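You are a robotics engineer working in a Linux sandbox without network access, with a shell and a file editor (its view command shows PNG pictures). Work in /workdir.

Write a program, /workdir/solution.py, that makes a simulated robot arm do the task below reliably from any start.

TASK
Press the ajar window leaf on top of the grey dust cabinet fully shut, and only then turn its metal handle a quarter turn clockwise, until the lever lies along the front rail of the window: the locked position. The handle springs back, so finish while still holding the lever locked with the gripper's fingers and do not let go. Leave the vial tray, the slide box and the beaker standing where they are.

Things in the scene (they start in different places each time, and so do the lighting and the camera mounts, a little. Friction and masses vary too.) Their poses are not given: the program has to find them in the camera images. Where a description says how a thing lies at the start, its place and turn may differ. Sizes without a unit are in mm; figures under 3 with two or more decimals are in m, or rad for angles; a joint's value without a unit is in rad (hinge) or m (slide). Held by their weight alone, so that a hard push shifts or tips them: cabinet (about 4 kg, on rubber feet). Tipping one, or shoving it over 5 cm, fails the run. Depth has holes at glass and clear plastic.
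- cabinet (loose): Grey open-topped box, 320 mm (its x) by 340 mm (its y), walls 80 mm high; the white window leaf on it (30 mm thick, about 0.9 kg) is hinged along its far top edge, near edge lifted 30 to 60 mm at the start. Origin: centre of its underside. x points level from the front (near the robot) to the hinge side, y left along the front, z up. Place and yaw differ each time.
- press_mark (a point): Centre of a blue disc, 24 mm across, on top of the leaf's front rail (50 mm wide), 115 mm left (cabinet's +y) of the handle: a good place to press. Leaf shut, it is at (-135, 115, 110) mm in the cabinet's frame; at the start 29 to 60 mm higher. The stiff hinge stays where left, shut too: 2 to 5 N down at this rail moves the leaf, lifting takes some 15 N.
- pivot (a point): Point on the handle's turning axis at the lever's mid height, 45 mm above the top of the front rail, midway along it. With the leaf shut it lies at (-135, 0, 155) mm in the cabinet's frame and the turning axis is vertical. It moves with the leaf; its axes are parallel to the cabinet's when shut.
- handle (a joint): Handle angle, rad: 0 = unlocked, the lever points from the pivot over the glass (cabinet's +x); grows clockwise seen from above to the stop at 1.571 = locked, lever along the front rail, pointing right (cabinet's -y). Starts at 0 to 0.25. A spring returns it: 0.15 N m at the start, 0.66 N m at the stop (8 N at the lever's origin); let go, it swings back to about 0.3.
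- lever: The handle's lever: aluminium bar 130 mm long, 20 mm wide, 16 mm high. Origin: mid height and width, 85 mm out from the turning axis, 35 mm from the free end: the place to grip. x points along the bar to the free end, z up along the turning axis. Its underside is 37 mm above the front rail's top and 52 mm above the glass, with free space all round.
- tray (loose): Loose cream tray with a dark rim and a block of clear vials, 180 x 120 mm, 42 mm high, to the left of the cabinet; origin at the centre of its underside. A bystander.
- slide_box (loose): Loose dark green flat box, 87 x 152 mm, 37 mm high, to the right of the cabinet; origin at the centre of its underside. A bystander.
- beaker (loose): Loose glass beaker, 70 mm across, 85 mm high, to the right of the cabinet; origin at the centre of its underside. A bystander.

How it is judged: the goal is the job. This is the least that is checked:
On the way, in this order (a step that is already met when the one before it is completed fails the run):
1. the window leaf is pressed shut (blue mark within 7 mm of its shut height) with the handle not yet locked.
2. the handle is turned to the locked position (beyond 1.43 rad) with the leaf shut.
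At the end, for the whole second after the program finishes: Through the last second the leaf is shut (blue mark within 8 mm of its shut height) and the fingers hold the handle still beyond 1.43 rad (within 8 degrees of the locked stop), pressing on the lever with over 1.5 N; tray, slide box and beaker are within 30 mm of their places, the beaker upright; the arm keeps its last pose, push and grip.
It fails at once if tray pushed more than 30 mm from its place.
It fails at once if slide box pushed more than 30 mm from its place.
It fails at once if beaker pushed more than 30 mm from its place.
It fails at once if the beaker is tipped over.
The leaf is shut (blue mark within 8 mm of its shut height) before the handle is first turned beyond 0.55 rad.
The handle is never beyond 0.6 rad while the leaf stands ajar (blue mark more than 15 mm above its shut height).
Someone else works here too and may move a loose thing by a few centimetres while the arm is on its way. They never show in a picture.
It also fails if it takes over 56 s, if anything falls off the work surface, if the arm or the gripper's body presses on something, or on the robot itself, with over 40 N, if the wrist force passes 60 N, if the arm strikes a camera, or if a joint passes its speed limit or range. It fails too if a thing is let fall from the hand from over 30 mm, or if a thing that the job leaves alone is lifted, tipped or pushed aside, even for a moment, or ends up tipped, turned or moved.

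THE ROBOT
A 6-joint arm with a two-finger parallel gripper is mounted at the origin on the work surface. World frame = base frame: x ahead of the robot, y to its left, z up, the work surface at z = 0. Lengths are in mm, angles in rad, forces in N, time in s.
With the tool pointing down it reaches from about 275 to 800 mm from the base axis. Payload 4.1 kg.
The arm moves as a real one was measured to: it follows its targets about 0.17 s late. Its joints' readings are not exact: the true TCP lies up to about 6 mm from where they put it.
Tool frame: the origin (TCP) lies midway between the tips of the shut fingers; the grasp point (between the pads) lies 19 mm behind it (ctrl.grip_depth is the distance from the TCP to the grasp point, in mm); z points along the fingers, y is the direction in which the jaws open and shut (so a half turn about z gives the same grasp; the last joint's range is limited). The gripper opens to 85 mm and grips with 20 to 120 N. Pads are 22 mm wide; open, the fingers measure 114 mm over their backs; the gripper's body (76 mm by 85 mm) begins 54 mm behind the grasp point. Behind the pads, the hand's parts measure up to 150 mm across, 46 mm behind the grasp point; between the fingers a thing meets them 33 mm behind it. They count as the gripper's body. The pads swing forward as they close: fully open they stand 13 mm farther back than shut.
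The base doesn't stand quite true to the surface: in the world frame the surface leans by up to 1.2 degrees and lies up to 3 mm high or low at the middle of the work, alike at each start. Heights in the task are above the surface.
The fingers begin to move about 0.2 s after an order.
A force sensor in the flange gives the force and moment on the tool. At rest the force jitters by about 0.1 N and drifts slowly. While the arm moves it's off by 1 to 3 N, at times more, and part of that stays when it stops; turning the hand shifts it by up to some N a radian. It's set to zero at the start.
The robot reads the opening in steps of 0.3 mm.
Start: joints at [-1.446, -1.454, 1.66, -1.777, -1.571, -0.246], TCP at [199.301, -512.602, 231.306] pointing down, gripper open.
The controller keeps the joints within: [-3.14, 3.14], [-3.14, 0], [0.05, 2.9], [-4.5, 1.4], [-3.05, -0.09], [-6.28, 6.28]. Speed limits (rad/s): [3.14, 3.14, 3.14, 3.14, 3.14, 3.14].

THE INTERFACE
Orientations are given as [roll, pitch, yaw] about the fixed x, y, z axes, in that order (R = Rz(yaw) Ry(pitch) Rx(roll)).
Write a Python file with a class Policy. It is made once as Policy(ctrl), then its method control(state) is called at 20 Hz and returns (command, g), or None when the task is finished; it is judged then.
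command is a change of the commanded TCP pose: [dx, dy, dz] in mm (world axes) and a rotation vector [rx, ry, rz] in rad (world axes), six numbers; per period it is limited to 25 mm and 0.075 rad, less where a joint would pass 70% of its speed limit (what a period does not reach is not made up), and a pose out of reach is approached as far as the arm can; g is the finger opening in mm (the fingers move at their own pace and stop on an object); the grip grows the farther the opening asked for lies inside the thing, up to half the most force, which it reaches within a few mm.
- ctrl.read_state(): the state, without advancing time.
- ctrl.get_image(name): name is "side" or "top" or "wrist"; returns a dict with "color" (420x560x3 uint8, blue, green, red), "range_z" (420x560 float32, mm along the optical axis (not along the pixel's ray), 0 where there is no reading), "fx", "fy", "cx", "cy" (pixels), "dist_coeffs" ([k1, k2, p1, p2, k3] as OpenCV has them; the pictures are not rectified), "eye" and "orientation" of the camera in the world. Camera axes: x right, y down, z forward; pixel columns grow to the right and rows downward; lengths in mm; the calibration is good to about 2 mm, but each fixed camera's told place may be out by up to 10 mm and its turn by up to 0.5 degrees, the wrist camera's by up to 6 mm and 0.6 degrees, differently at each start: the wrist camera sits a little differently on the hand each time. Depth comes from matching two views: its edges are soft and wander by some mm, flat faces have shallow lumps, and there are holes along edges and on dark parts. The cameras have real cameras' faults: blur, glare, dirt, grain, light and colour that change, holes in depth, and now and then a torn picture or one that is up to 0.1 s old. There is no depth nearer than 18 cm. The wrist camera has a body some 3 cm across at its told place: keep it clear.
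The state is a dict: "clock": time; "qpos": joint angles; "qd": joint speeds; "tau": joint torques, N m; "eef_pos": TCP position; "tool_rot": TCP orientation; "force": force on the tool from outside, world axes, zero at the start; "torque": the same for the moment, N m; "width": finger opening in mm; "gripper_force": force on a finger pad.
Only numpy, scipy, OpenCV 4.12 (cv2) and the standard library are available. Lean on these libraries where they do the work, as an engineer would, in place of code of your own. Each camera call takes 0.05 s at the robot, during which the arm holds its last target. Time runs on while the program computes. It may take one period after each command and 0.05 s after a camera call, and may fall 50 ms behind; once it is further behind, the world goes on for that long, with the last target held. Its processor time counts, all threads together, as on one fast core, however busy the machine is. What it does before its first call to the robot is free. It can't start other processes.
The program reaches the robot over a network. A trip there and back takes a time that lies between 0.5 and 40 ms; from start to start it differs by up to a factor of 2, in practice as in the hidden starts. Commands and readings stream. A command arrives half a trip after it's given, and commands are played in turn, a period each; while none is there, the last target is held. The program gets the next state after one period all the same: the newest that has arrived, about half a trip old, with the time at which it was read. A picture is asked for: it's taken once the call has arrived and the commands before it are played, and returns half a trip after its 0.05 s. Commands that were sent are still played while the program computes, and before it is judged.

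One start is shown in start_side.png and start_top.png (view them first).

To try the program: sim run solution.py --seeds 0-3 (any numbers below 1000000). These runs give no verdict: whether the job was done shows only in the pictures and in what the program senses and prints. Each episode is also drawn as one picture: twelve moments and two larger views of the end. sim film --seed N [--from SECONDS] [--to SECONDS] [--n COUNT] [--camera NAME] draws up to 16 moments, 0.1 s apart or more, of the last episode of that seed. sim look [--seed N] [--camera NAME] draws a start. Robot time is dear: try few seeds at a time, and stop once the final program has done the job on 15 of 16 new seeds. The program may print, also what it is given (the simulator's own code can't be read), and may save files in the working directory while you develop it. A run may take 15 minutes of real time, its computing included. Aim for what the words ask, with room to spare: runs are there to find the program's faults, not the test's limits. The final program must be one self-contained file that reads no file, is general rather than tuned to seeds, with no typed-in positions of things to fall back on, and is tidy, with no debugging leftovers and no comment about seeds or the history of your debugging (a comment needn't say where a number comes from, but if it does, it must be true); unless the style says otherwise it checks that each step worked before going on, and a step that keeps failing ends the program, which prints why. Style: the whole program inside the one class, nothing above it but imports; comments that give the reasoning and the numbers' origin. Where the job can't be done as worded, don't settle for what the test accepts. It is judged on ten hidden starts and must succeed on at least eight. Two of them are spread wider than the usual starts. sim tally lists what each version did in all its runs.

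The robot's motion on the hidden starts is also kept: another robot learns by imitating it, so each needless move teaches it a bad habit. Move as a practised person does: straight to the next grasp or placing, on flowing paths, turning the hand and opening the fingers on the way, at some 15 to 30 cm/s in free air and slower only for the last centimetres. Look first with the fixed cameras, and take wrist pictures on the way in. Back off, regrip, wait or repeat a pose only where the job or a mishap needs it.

View /workdir/start_side.png

View /workdir/start_top.png

```bash
cd /workdir; ls -la; sim --help; python3 -c "import numpy,scipy,cv2,sys;print(numpy.__version__,scipy.__version__,cv2.__version__,sys.version)"; nproc
```

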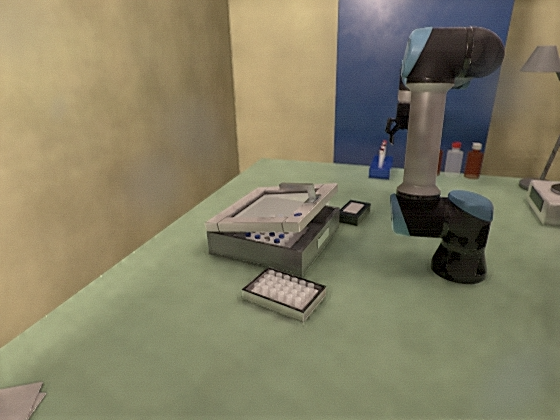

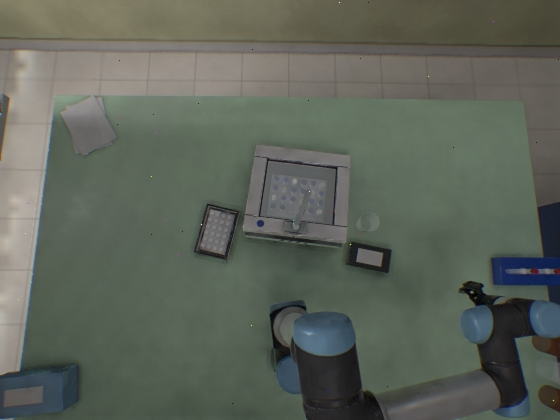

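```text
total 620
drwxr-xr-x  3 agent agent   4096 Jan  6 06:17 .
drwxr-xr-x 23 root  root    4096 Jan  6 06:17 ..
drwxr-xr-x  2 agent agent   4096 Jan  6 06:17 pics
-rw-r--r--  1 agent agent 364873 Jan  1  1970 start_side.png
-rw-r--r--  1 agent agent 250339 Jan  1  1970 start_top.png
usage: sim [-h] {run,look,film,tally} ...

positional arguments:
  {run,look,film,tally}

options:
  -h, --help            show this help message and exit
2.3.5 1.16.1 4.12.0 3.13.15 (main, Aug  5 2026, 12:25:43) [GCC 15.3.0]
4
```

```bash
cd /workdir; for c in run look film tally; do sim $c --help; done; ls pics
```

```text
usage: sim run [-h] [--seeds SEEDS] [--film] program

positional arguments:
  program

options:
  -h, --help     show this help message and exit
  --seeds SEEDS
  --film
usage: sim look [-h] [--seed SEED] [--camera CAMERA]

options:
  -h, --help       show this help message and exit
  --seed SEED
  --camera CAMERA
usage: sim film [-h] [--seed SEED] [--from START] [--to STOP] [--n N]
                [--camera CAMERA]

options:
  -h, --help       show this help message and exit
  --seed SEED
  --from START
  --to STOP
  --n N
  --camera CAMERA
usage: sim tally [-h] [program]

positional arguments:
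  program

options:
  -h, --help  show this help message and exit
```

```bash
cd /workdir; mkdir -p data; cat > probe.py <<'E'
import numpy as np, pickle, glob
class Policy:
    def __init__(s, ctrl):
        s.c=ctrl
    def control(s, st):
        print(st)
        d={n:s.c.get_image(n) for n in ('top','side','wrist')}
        d['top2']=s.c.get_image('top')
        d['st']=st
        k=len(glob.glob('/workdir/data/p_*.pkl'))
        pickle.dump(d,open(f'/workdir/data/p_{k}.pkl','wb'))
        for n in ('top','side','wrist'):
            print(n,{a:b for a,b in d[n].items() if a not in('color','range_z')})
        print([a for a in dir(s.c) if not a.startswith('_')], s.c.grip_depth)
        return None
E
time sim run probe.py --seeds 0-5; ls data pics
```

```text
seed 0: ran (1.52 s)
  peaks (forces smoothed over 0.04 s; joint_speed as a share of its limit): {'wrist_N': 0.02, 'joint_speed': 0.0}
  printed:
    {'clock': 0.0, 'qpos': array([-1.446096, -1.4535  ,  1.660008, -1.777296, -1.5708  , -0.246108]), 'qd': array([ 7.16049837e-04,  1.41574527e-05, -1.68885863e-04, -6.27607680e-04,
            9.32283099e-05,  5.53598886e-05]), 'tau': array([ 1.99979350e-01, -2.83790347e+01, -2.25834365e+01, -2.51504306e+00,
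           -1.53519694e-04,  8.65048805e-03]), 'eef_pos': array([ 199.30208463, -512.59721464,  231.30185795]), 'tool_rot': array([ 3.14159112e+00,  8.97079868e-06, -1.19998800e+00]), 'force': array([0., 0., 0.]), 'torque': array([-7.12216829e-05, -1.00211183e-03,  6.06187869e-04]), 'gripper_force': 0.0, 'width': 85.488}
    top {'fx': 342.5275, 'fy': 342.1425, 'cx': 281.66125, 'cy': 211.58249999999998, 'dist_coeffs': array([-0.05175,  0.06278,  0.00049,  0.00097, -0.02126]), 'eye': array([ 292.89860755,   43.94295635, 1263.86505759]), 'orientation': array([-2.94051009, -0.00547785, -1.59977017])}
    side {'fx': 378.0991666666667, 'fy': 377.6208333333334, 'cx': 283.57166666666666, 'cy': 209.75083333333333, 'dist_coeffs': array([-0.0562 ,  0.06441,  0.0006 ,  0.00081, -0.02084]), 'eye': array([ 185.51897081, 1036.633796  ,  585.12467315]), 'orientation': array([-1.97371025, -0.02309791, -2.80905672])}
    wrist {'fx': 343.595, 'fy': 343.1575, 'cx': 286.42125000000004, 'cy': 212.9825, 'dist_coeffs': array([-5.493e-02,  6.111e-02, -2.000e-05,  1.050e-03, -2.057e-02]), 'eye': array([ 210.58117775, -593.44095665,  373.22406279]), 'orientation': array([ 2.82706162e+00,  4.00927874e-05, -2.76925501e+00])}
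    ['MotionError', 'get_image', 'grip_depth', 'read_state'] 18.700000000000003
seed 1: ran (1.53 s)
  peaks (forces smoothed over 0.04 s; joint_speed as a share of its limit): {'wrist_N': 0.02, 'joint_speed': 0.0}
  printed:
    {'clock': 0.0, 'qpos': array([-1.446096, -1.4535  ,  1.659996, -1.777296, -1.5708  , -0.246096]), 'qd': array([ 1.93291055e-04,  3.82665935e-04, -5.73904268e-05, -3.44449193e-04,
            1.54790282e-03,  7.14961421e-04]), 'tau': array([ 2.04702945e-01, -2.84075983e+01, -2.25726557e+01, -2.51180820e+00,
            2.39168668e-02,  2.02220028e-02]), 'eef_pos': array([ 199.30261265, -512.60142698,  231.307662  ]), 'tool_rot': array([ 3.14158820e+00, -2.66767054e-06, -1.20000000e+00]), 'force': array([0., 0., 0.]), 'torque': array([0.01161505, 0.00774292, 0.00437668]), 'gripper_force': 0.0, 'width': 85.488}
    top {'fx': 342.5275, 'fy': 342.1425, 'cx': 281.66125, 'cy': 211.58249999999998, 'dist_coeffs': array([-0.05175,  0.06278,  0.00049,  0.00097, -0.02126]), 'eye': array([ 270.46301283,   56.167589  , 1281.67372268]), 'orientation': array([-2.9323109 ,  0.00407117, -1.61139532])}
    side {'fx': 378.0991666666667, 'fy': 377.6208333333334, 'cx': 283.57166666666666, 'cy': 209.75083333333333, 'dist_coeffs': array([-0.0562 ,  0.06441,  0.0006 ,  0.00081, -0.02084]), 'eye': array([ 185.21184373, 1050.66513347,  599.91273917]), 'orientation': array([-1.98014001,  0.01557055, -2.83106599])}
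    wrist {'fx': 343.595, 'fy': 343.1575, 'cx': 286.42125000000004, 'cy': 212.9825, 'dist_coeffs': array([-5.493e-02,  6.111e-02, -2.000e-05,  1.050e-03, -2.057e-02]), 'eye': array([ 210.58501699, -593.4396547 ,  373.22023677]), 'orientation': array([ 2.82706172e+00,  3.99950337e-05, -2.76925525e+00])}
    ['MotionError', 'get_image', 'grip_depth', 'read_state'] 18.700000000000003
seed 2: ran (1.52 s)
  peaks (forces smoothed over 0.04 s; joint_speed as a share of its limit): {'wrist_N': 0.02, 'joint_speed': 0.0}
  printed:
    {'clock': 0.0, 'qpos': array([-1.446096, -1.4535  ,  1.659996, -1.777296, -1.5708  , -0.246096]), 'qd': array([ 9.90211517e-05, -8.93125285e-05,  1.06886601e-03, -4.02378589e-05,
            1.18160926e-03, -5.00495613e-04]), 'tau': array([ 2.00057601e-01, -2.84267990e+01, -2.25842878e+01, -2.51547730e+00,
            1.82298194e-03, -1.57531006e-02]), 'eef_pos': array([ 199.30261265, -512.60142698,  231.307662  ]), 'tool_rot': array([ 3.14158820e+00, -2.66767054e-06, -1.20000000e+00]), 'force': array([0., 0., 0.]), 'torque': array([-0.0001783 ,  0.00168741,  0.00127247]), 'gripper_force': 0.0, 'width': 85.488}
    top {'fx': 342.5275, 'fy': 342.1425, 'cx': 281.66125, 'cy': 211.58249999999998, 'dist_coeffs': array([-0.05175,  0.06278,  0.00049,  0.00097, -0.02126]), 'eye': array([ 285.40851782,   71.2873229 , 1291.31731979]), 'orientation': array([-2.93302265, -0.00916808, -1.6800719 ])}
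    side {'fx': 378.0991666666667, 'fy': 377.6208333333334, 'cx': 283.57166666666666, 'cy': 209.75083333333333, 'dist_coeffs': array([-0.0562 ,  0.06441,  0.0006 ,  0.00081, -0.02084]), 'eye': array([ 182.61393767, 1057.23930583,  622.3277721 ]), 'orientation': array([-1.98999126, -0.00434936, -2.80650418])}
    wrist {'fx': 343.595, 'fy': 343.1575, 'cx': 286.42125000000004, 'cy': 212.9825, 'dist_coeffs': array([-5.493e-02,  6.111e-02, -2.000e-05,  1.050e-03, -2.057e-02]), 'eye': array([ 210.59094608, -593.44001854,  373.21537069]), 'orientation': array([ 2.82706172e+00,  3.99950337e-05, -2.76925525e+00])}
    ['MotionError', 'get_image', 'grip_depth', 'read_state'] 18.700000000000003
seed 3: ran (1.52 s)
  peaks (forces smoothed over 0.04 s; joint_speed as a share of its limit): {'wrist_N': 0.02, 'joint_speed': 0.0}
  printed:
    {'clock': 0.0, 'qpos': array([-1.446096, -1.4535  ,  1.659996, -1.777296, -1.5708  , -0.246096]), 'qd': array([-2.54726760e-05,  6.27111219e-04,  6.70873700e-04,  1.10242208e-04,
            5.74216265e-04, -3.22971496e-04]), 'tau': array([ 1.81826449e-01, -2.84590581e+01, -2.25891951e+01, -2.49103957e+00,
            1.21018681e-02, -3.18621441e-03]), 'eef_pos': array([ 199.30261265, -512.60142698,  231.307662  ]), 'tool_rot': array([ 3.14158820e+00, -2.66767054e-06, -1.20000000e+00]), 'force': array([0., 0., 0.]), 'torque': array([-0.00914388,  0.00143218,  0.00697061]), 'gripper_force': 0.0, 'width': 85.488}
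    top {'fx': 342.5275, 'fy': 342.1425, 'cx': 281.66125, 'cy': 211.58249999999998, 'dist_coeffs': array([-0.05175,  0.06278,  0.00049,  0.00097, -0.02126]), 'eye': array([ 297.97292146,   54.73909416, 1291.50328827]), 'orientation': array([-2.96746388, -0.00393918, -1.54756747])}
    side {'fx': 378.0991666666667, 'fy': 377.6208333333334, 'cx': 283.57166666666666, 'cy': 209.75083333333333, 'dist_coeffs': array([-0.0562 ,  0.06441,  0.0006 ,  0.00081, -0.02084]), 'eye': array([ 164.97853532, 1064.34238978,  587.50652901]), 'orientation': array([-1.94141091, -0.0132913 , -2.81887195])}
    wrist {'fx': 343.595, 'fy': 343.1575, 'cx': 286.42125000000004, 'cy': 212.9825, 'dist_coeffs': array([-5.493e-02,  6.111e-02, -2.000e-05,  1.050e-03, -2.057e-02]), 'eye': array([ 210.58445157, -593.44193038,  373.22164127]), 'orientation': array([ 2.82706172e+00,  3.99950337e-05, -2.76925525e+00])}
    ['MotionError', 'get_image', 'grip_depth', 'read_state'] 18.700000000000003
seed 4: ran (1.52 s)
  peaks (forces smoothed over 0.04 s; joint_speed as a share of its limit): {'wrist_N': 0.02, 'joint_speed': 0.0}
  printed:
    {'clock': 0.0, 'qpos': array([-1.446096, -1.4535  ,  1.659996, -1.777296, -1.5708  , -0.246096]), 'qd': array([ 0.00025541,  0.00042842,  0.00037312, -0.00065042,  0.00037465,
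            0.00023518]), 'tau': array([ 1.96258828e-01, -2.84436998e+01, -2.25892926e+01, -2.50683922e+00,
           -1.76573013e-02, -1.19823166e-02]), 'eef_pos': array([ 199.30261265, -512.60142698,  231.307662  ]), 'tool_rot': array([ 3.14158820e+00, -2.66767054e-06, -1.20000000e+00]), 'force': array([0., 0., 0.]), 'torque': array([ 0.00162205, -0.00303378,  0.0141966 ]), 'gripper_force': 0.0, 'width': 85.488}
    top {'fx': 342.5275, 'fy': 342.1425, 'cx': 281.66125, 'cy': 211.58249999999998, 'dist_coeffs': array([-0.05175,  0.06278,  0.00049,  0.00097, -0.02126]), 'eye': array([ 272.34103083,   42.49743291, 1283.42141981]), 'orientation': array([-2.93182298, -0.01080919, -1.48374108])}
    side {'fx': 378.0991666666667, 'fy': 377.6208333333334, 'cx': 283.57166666666666, 'cy': 209.75083333333333, 'dist_coeffs': array([-0.0562 ,  0.06441,  0.0006 ,  0.00081, -0.02084]), 'eye': array([ 200.67472095, 1022.26236823,  614.77869217]), 'orientation': array([-1.99468395, -0.00989963, -2.84697581])}
    wrist {'fx': 343.595, 'fy': 343.1575, 'cx': 286.42125000000004, 'cy': 212.9825, 'dist_coeffs': array([-5.493e-02,  6.111e-02, -2.000e-05,  1.050e-03, -2.057e-02]), 'eye': array([ 210.58448908, -593.43831901,  373.22015024]), 'orientation': array([ 2.82706172e+00,  3.99950337e-05, -2.76925525e+00])}
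    ['MotionError', 'get_image', 'grip_depth', 'read_state'] 18.700000000000003
seed 5: ran (1.52 s)
  peaks (forces smoothed over 0.04 s; joint_speed as a share of its limit): {'wrist_N': 0.02, 'joint_speed': 0.0}
  printed:
    {'clock': 0.0, 'qpos': array([-1.446096, -1.4535  ,  1.659996, -1.777308, -1.5708  , -0.246108]), 'qd': array([ 5.43444045e-04,  1.04722158e-03,  2.19597148e-04, -9.87700579e-04,
            9.56539535e-04,  4.34740797e-05]), 'tau': array([ 1.98413423e-01, -2.84836224e+01, -2.26111102e+01, -2.49679952e+00,
           -2.35035886e-02,  1.00785785e-02]), 'eef_pos': array([ 199.30302071, -512.60468229,  231.30886203]), 'tool_rot': array([ 3.14158527e+00, -1.43060328e-05, -1.19998800e+00]), 'force': array([0., 0., 0.]), 'torque': array([-0.01366268, -0.00480531, -0.00116562]), 'gripper_force': 0.0, 'width': 85.488}
    top {'fx': 342.5275, 'fy': 342.1425, 'cx': 281.66125, 'cy': 211.58249999999998, 'dist_coeffs': array([-0.05175,  0.06278,  0.00049,  0.00097, -0.02126]), 'eye': array([ 282.48384862,   66.62905798, 1272.06699798]), 'orientation': array([-2.94337958, -0.02432964, -1.58946593])}
    side {'fx': 378.0991666666667, 'fy': 377.6208333333334, 'cx': 283.57166666666666, 'cy': 209.75083333333333, 'dist_coeffs': array([-0.0562 ,  0.06441,  0.0006 ,  0.00081, -0.02084]), 'eye': array([ 166.04388593, 1047.02327287,  607.6254353 ]), 'orientation': array([-1.96496754,  0.02355307, -2.82190602])}
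    wrist {'fx': 343.595, 'fy': 343.1575, 'cx': 286.42125000000004, 'cy': 212.9825, 'dist_coeffs': array([-5.493e-02,  6.111e-02, -2.000e-05,  1.050e-03, -2.057e-02]), 'eye': array([ 210.5885894 , -593.4412454 ,  373.21784686]), 'orientation': array([ 2.82706172e+00,  3.99950337e-05, -2.76925525e+00])}
    ['MotionError', 'get_image', 'grip_depth', 'read_state'] 18.700000000000003
6 run
data:
p_0.pkl
p_1.pkl
p_2.pkl
p_3.pkl
p_4.pkl
p_5.pkl

pics:

real	0m19.706s
user	0m0.045s
sys	0m0.017s
```

```bash
cd /workdir; cat > v1.py <<'E'
import pickle,cv2,numpy as np
rows=[]
for k in range(6):
    d=pickle.load(open(f'data/p_{k}.pkl','rb'))
    c=d['top']['color'][100:310,170:430]; z=d['top']['range_z'][100:310,170:430]
    zz=cv2.applyColorMap(np.clip((1330-z)/280*255,0,255).astype(np.uint8),cv2.COLORMAP_TURBO); zz[z==0]=0
    rows.append(cv2.resize(np.hstack([c,zz]),None,fx=2,fy=2,interpolation=cv2.INTER_CUBIC))
cv2.imwrite('a.png',np.vstack([np.hstack(rows[i:i+2]) for i in (0,2,4)]))
d=pickle.load(open(f'data/p_0.pkl','rb'))
cv2.imwrite('b.png',d['wrist']['color'])
E
python3 v1.py
```

View /workdir/a.png

View /workdir/b.png

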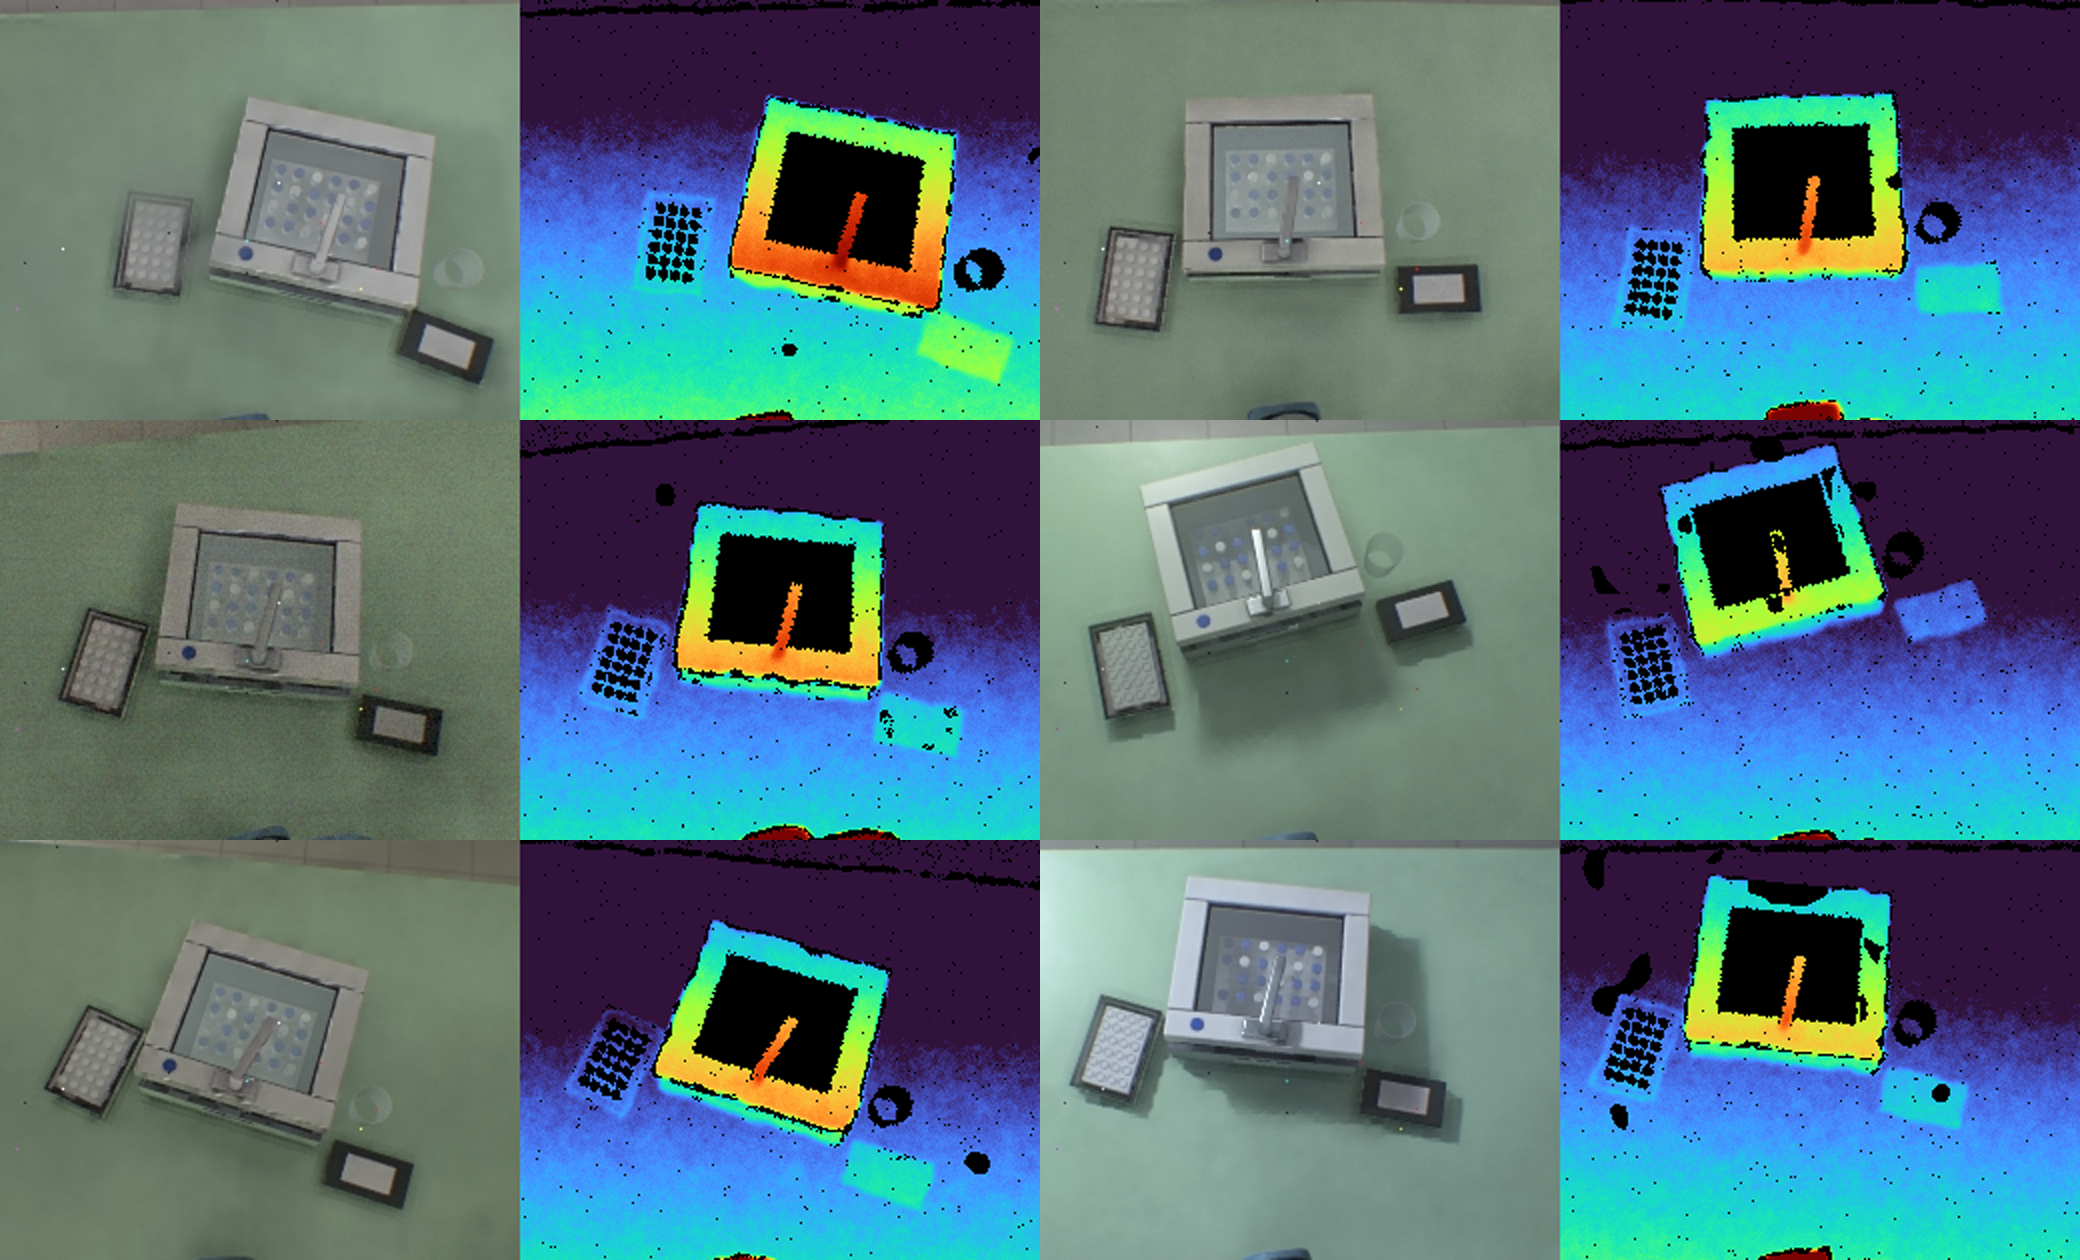

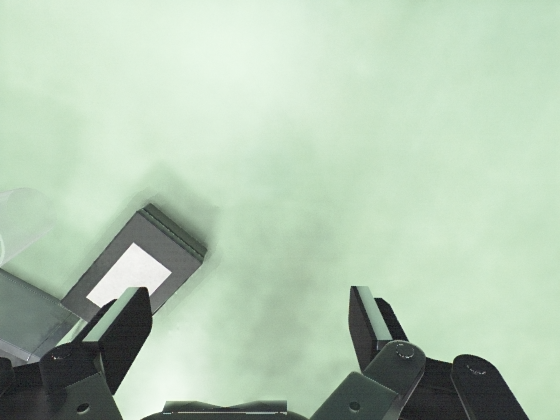

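```bash
cd /workdir; cat > v2.py <<'E'
import pickle,cv2,numpy as np
from scipy.spatial.transform import Rotation as Ro
def cloud(im):
    K=np.array([[im['fx'],0,im['cx']],[0,im['fy'],im['cy']],[0,0,1]])
    v,u=np.mgrid[:420,:560]
    r=cv2.undistortPoints(np.stack([u,v],-1).reshape(-1,1,2).astype(np.float32),K,im['dist_coeffs']).reshape(420,560,2)
    r=np.dstack([r,np.ones((420,560))])
    R=Ro.from_euler('xyz',im['orientation']).as_matrix()
    return (r*im['range_z'][...,None])@R.T+im['eye'],K,R
def plane(P,tol,it=200):
    rng=np.random.default_rng(0);best=None
    for _ in range(it):
        s=P[rng.choice(len(P),3)]
        try:c=np.linalg.solve(np.c_[s[:,:2],np.ones(3)],s[:,2])
        except: continue
        m=abs(P[:,:2]@c[:2]+c[2]-P[:,2])<tol
        if best is None or m.sum()>best.sum():best=m
    for _ in range(3):
        c=np.linalg.lstsq(np.c_[P[best,:2],np.ones(best.sum())],P[best,2],rcond=None)[0]
        best=abs(P[:,:2]@c[:2]+c[2]-P[:,2])<tol
    return c,best
def coarse(im):
    P,K,R=cloud(im); ok=im['range_z']>0
    reg=ok&(P[...,0]>250)&(P[...,0]<900)&(abs(P[...,1])<400)
    t,m=plane(P[reg&(abs(P[...,2])<30)][::10],5)
    h=P[...,2]-P[...,:2]@t[:2]-t[2]
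    Q=P[reg&(h>95)&(h<200)]
    c,m=plane(Q,5); Q=Q[m]
    n=np.array([-c[0],-c[1],1]);n/=np.linalg.norm(n)
    (cx,cy),(a,b),ang=cv2.minAreaRect(Q[:,:2].astype(np.float32))
    y0=np.arctan2(n[1],n[0]); ang=np.radians(ang); yaw=y0+((ang-y0+np.pi/4)%(np.pi/2)-np.pi/4)
    ex=np.array([np.cos(yaw),np.sin(yaw),0]);ex[2]=c[:2]@ex[:2];ex/=np.linalg.norm(ex)
    return np.array([cx,cy,c@[cx,cy,1]]),np.c_[ex,np.cross(n,ex),n],t,yaw,y0,(a,b),np.std(Q[:,:2]@c[:2]+c[2]-Q[:,2])
def rect(im,o,A,z=0,S=200,px=2):
    P,K,R=cloud(im)
    g=np.arange(-S*px,S*px)/px
    X,Y=np.meshgrid(-g,-g,indexing='ij')
    W=o+np.stack([X,Y,X*0+z],-1)@A.T
    C=(W-im['eye'])@R
    uv=cv2.projectPoints(C.reshape(-1,3),np.zeros(3),np.zeros(3),K,im['dist_coeffs'])[0].reshape(*X.shape,2).astype(np.float32)
    col=cv2.remap(im['color'],uv,None,cv2.INTER_CUBIC)
    H=((P-o)@A[:,2]).astype(np.float32);H[im['range_z']==0]=np.nan
    return col,cv2.remap(H,uv,None,cv2.INTER_NEAREST)
def hcol(H):
    z=cv2.applyColorMap(np.clip((np.nan_to_num(H)+60)*2,0,255).astype(np.uint8),cv2.COLORMAP_TURBO);z[np.isnan(H)]=0;return z
if __name__=='__main__':
  rows=[]
  for k in range(6):
    d=pickle.load(open(f'data/p_{k}.pkl','rb'))
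    o,A,t,yaw,y0,ab,sd=coarse(d['top'])
    print(o.round(1),t.round(4),np.degrees([yaw,y0,np.arccos(A[2,2])]).round(1),np.round(ab),sd)
    col,H=rect(d['top'],o,A)
    rows.append(cv2.resize(np.hstack([col,hcol(H)]),None,fx=.6,fy=.6,interpolation=cv2.INTER_AREA))
  cv2.imwrite('a.png',np.vstack([np.hstack(rows[i:i+2]) for i in (0,2,4)]))
E
python3 v2.py
```

View /workdir/a.png

```text
[ 564.3 -145.9  142.4] [-0.0037 -0.0061  3.6037] [-13.7 -13.8  11. ] [337. 312.] 2.4605103909313413
[580.8  25.1 136.8] [-2.5000e-03 -1.2300e-02  8.5596e+00] [2.1 9.6 7.1] [314. 335.] 2.4618214875704596
[617.  -42.8 147. ] [ 3.1000e-03 -5.6000e-03  4.1579e+00] [-11.4 -10.4  11.1] [337. 317.] 2.483063266839761
[714.5  71.8 118.5] [-4.3000e-03 -1.1000e-03 -6.2745e+00] [12.7 14.2  6.7] [320. 333.] 2.531052717477737
[ 6.037e+02 -4.000e-01  1.320e+02] [-3.8000e-03 -6.9000e-03 -6.6201e+00] [-12.7 -10.5  11.5] [339. 314.] 2.533698610196042
[694.9  18.2 129.6] [ 1.1000e-03 -6.8000e-03 -1.9497e+00] [-7.  -3.4  8.1] [332. 320.] 2.5511792765544405
```

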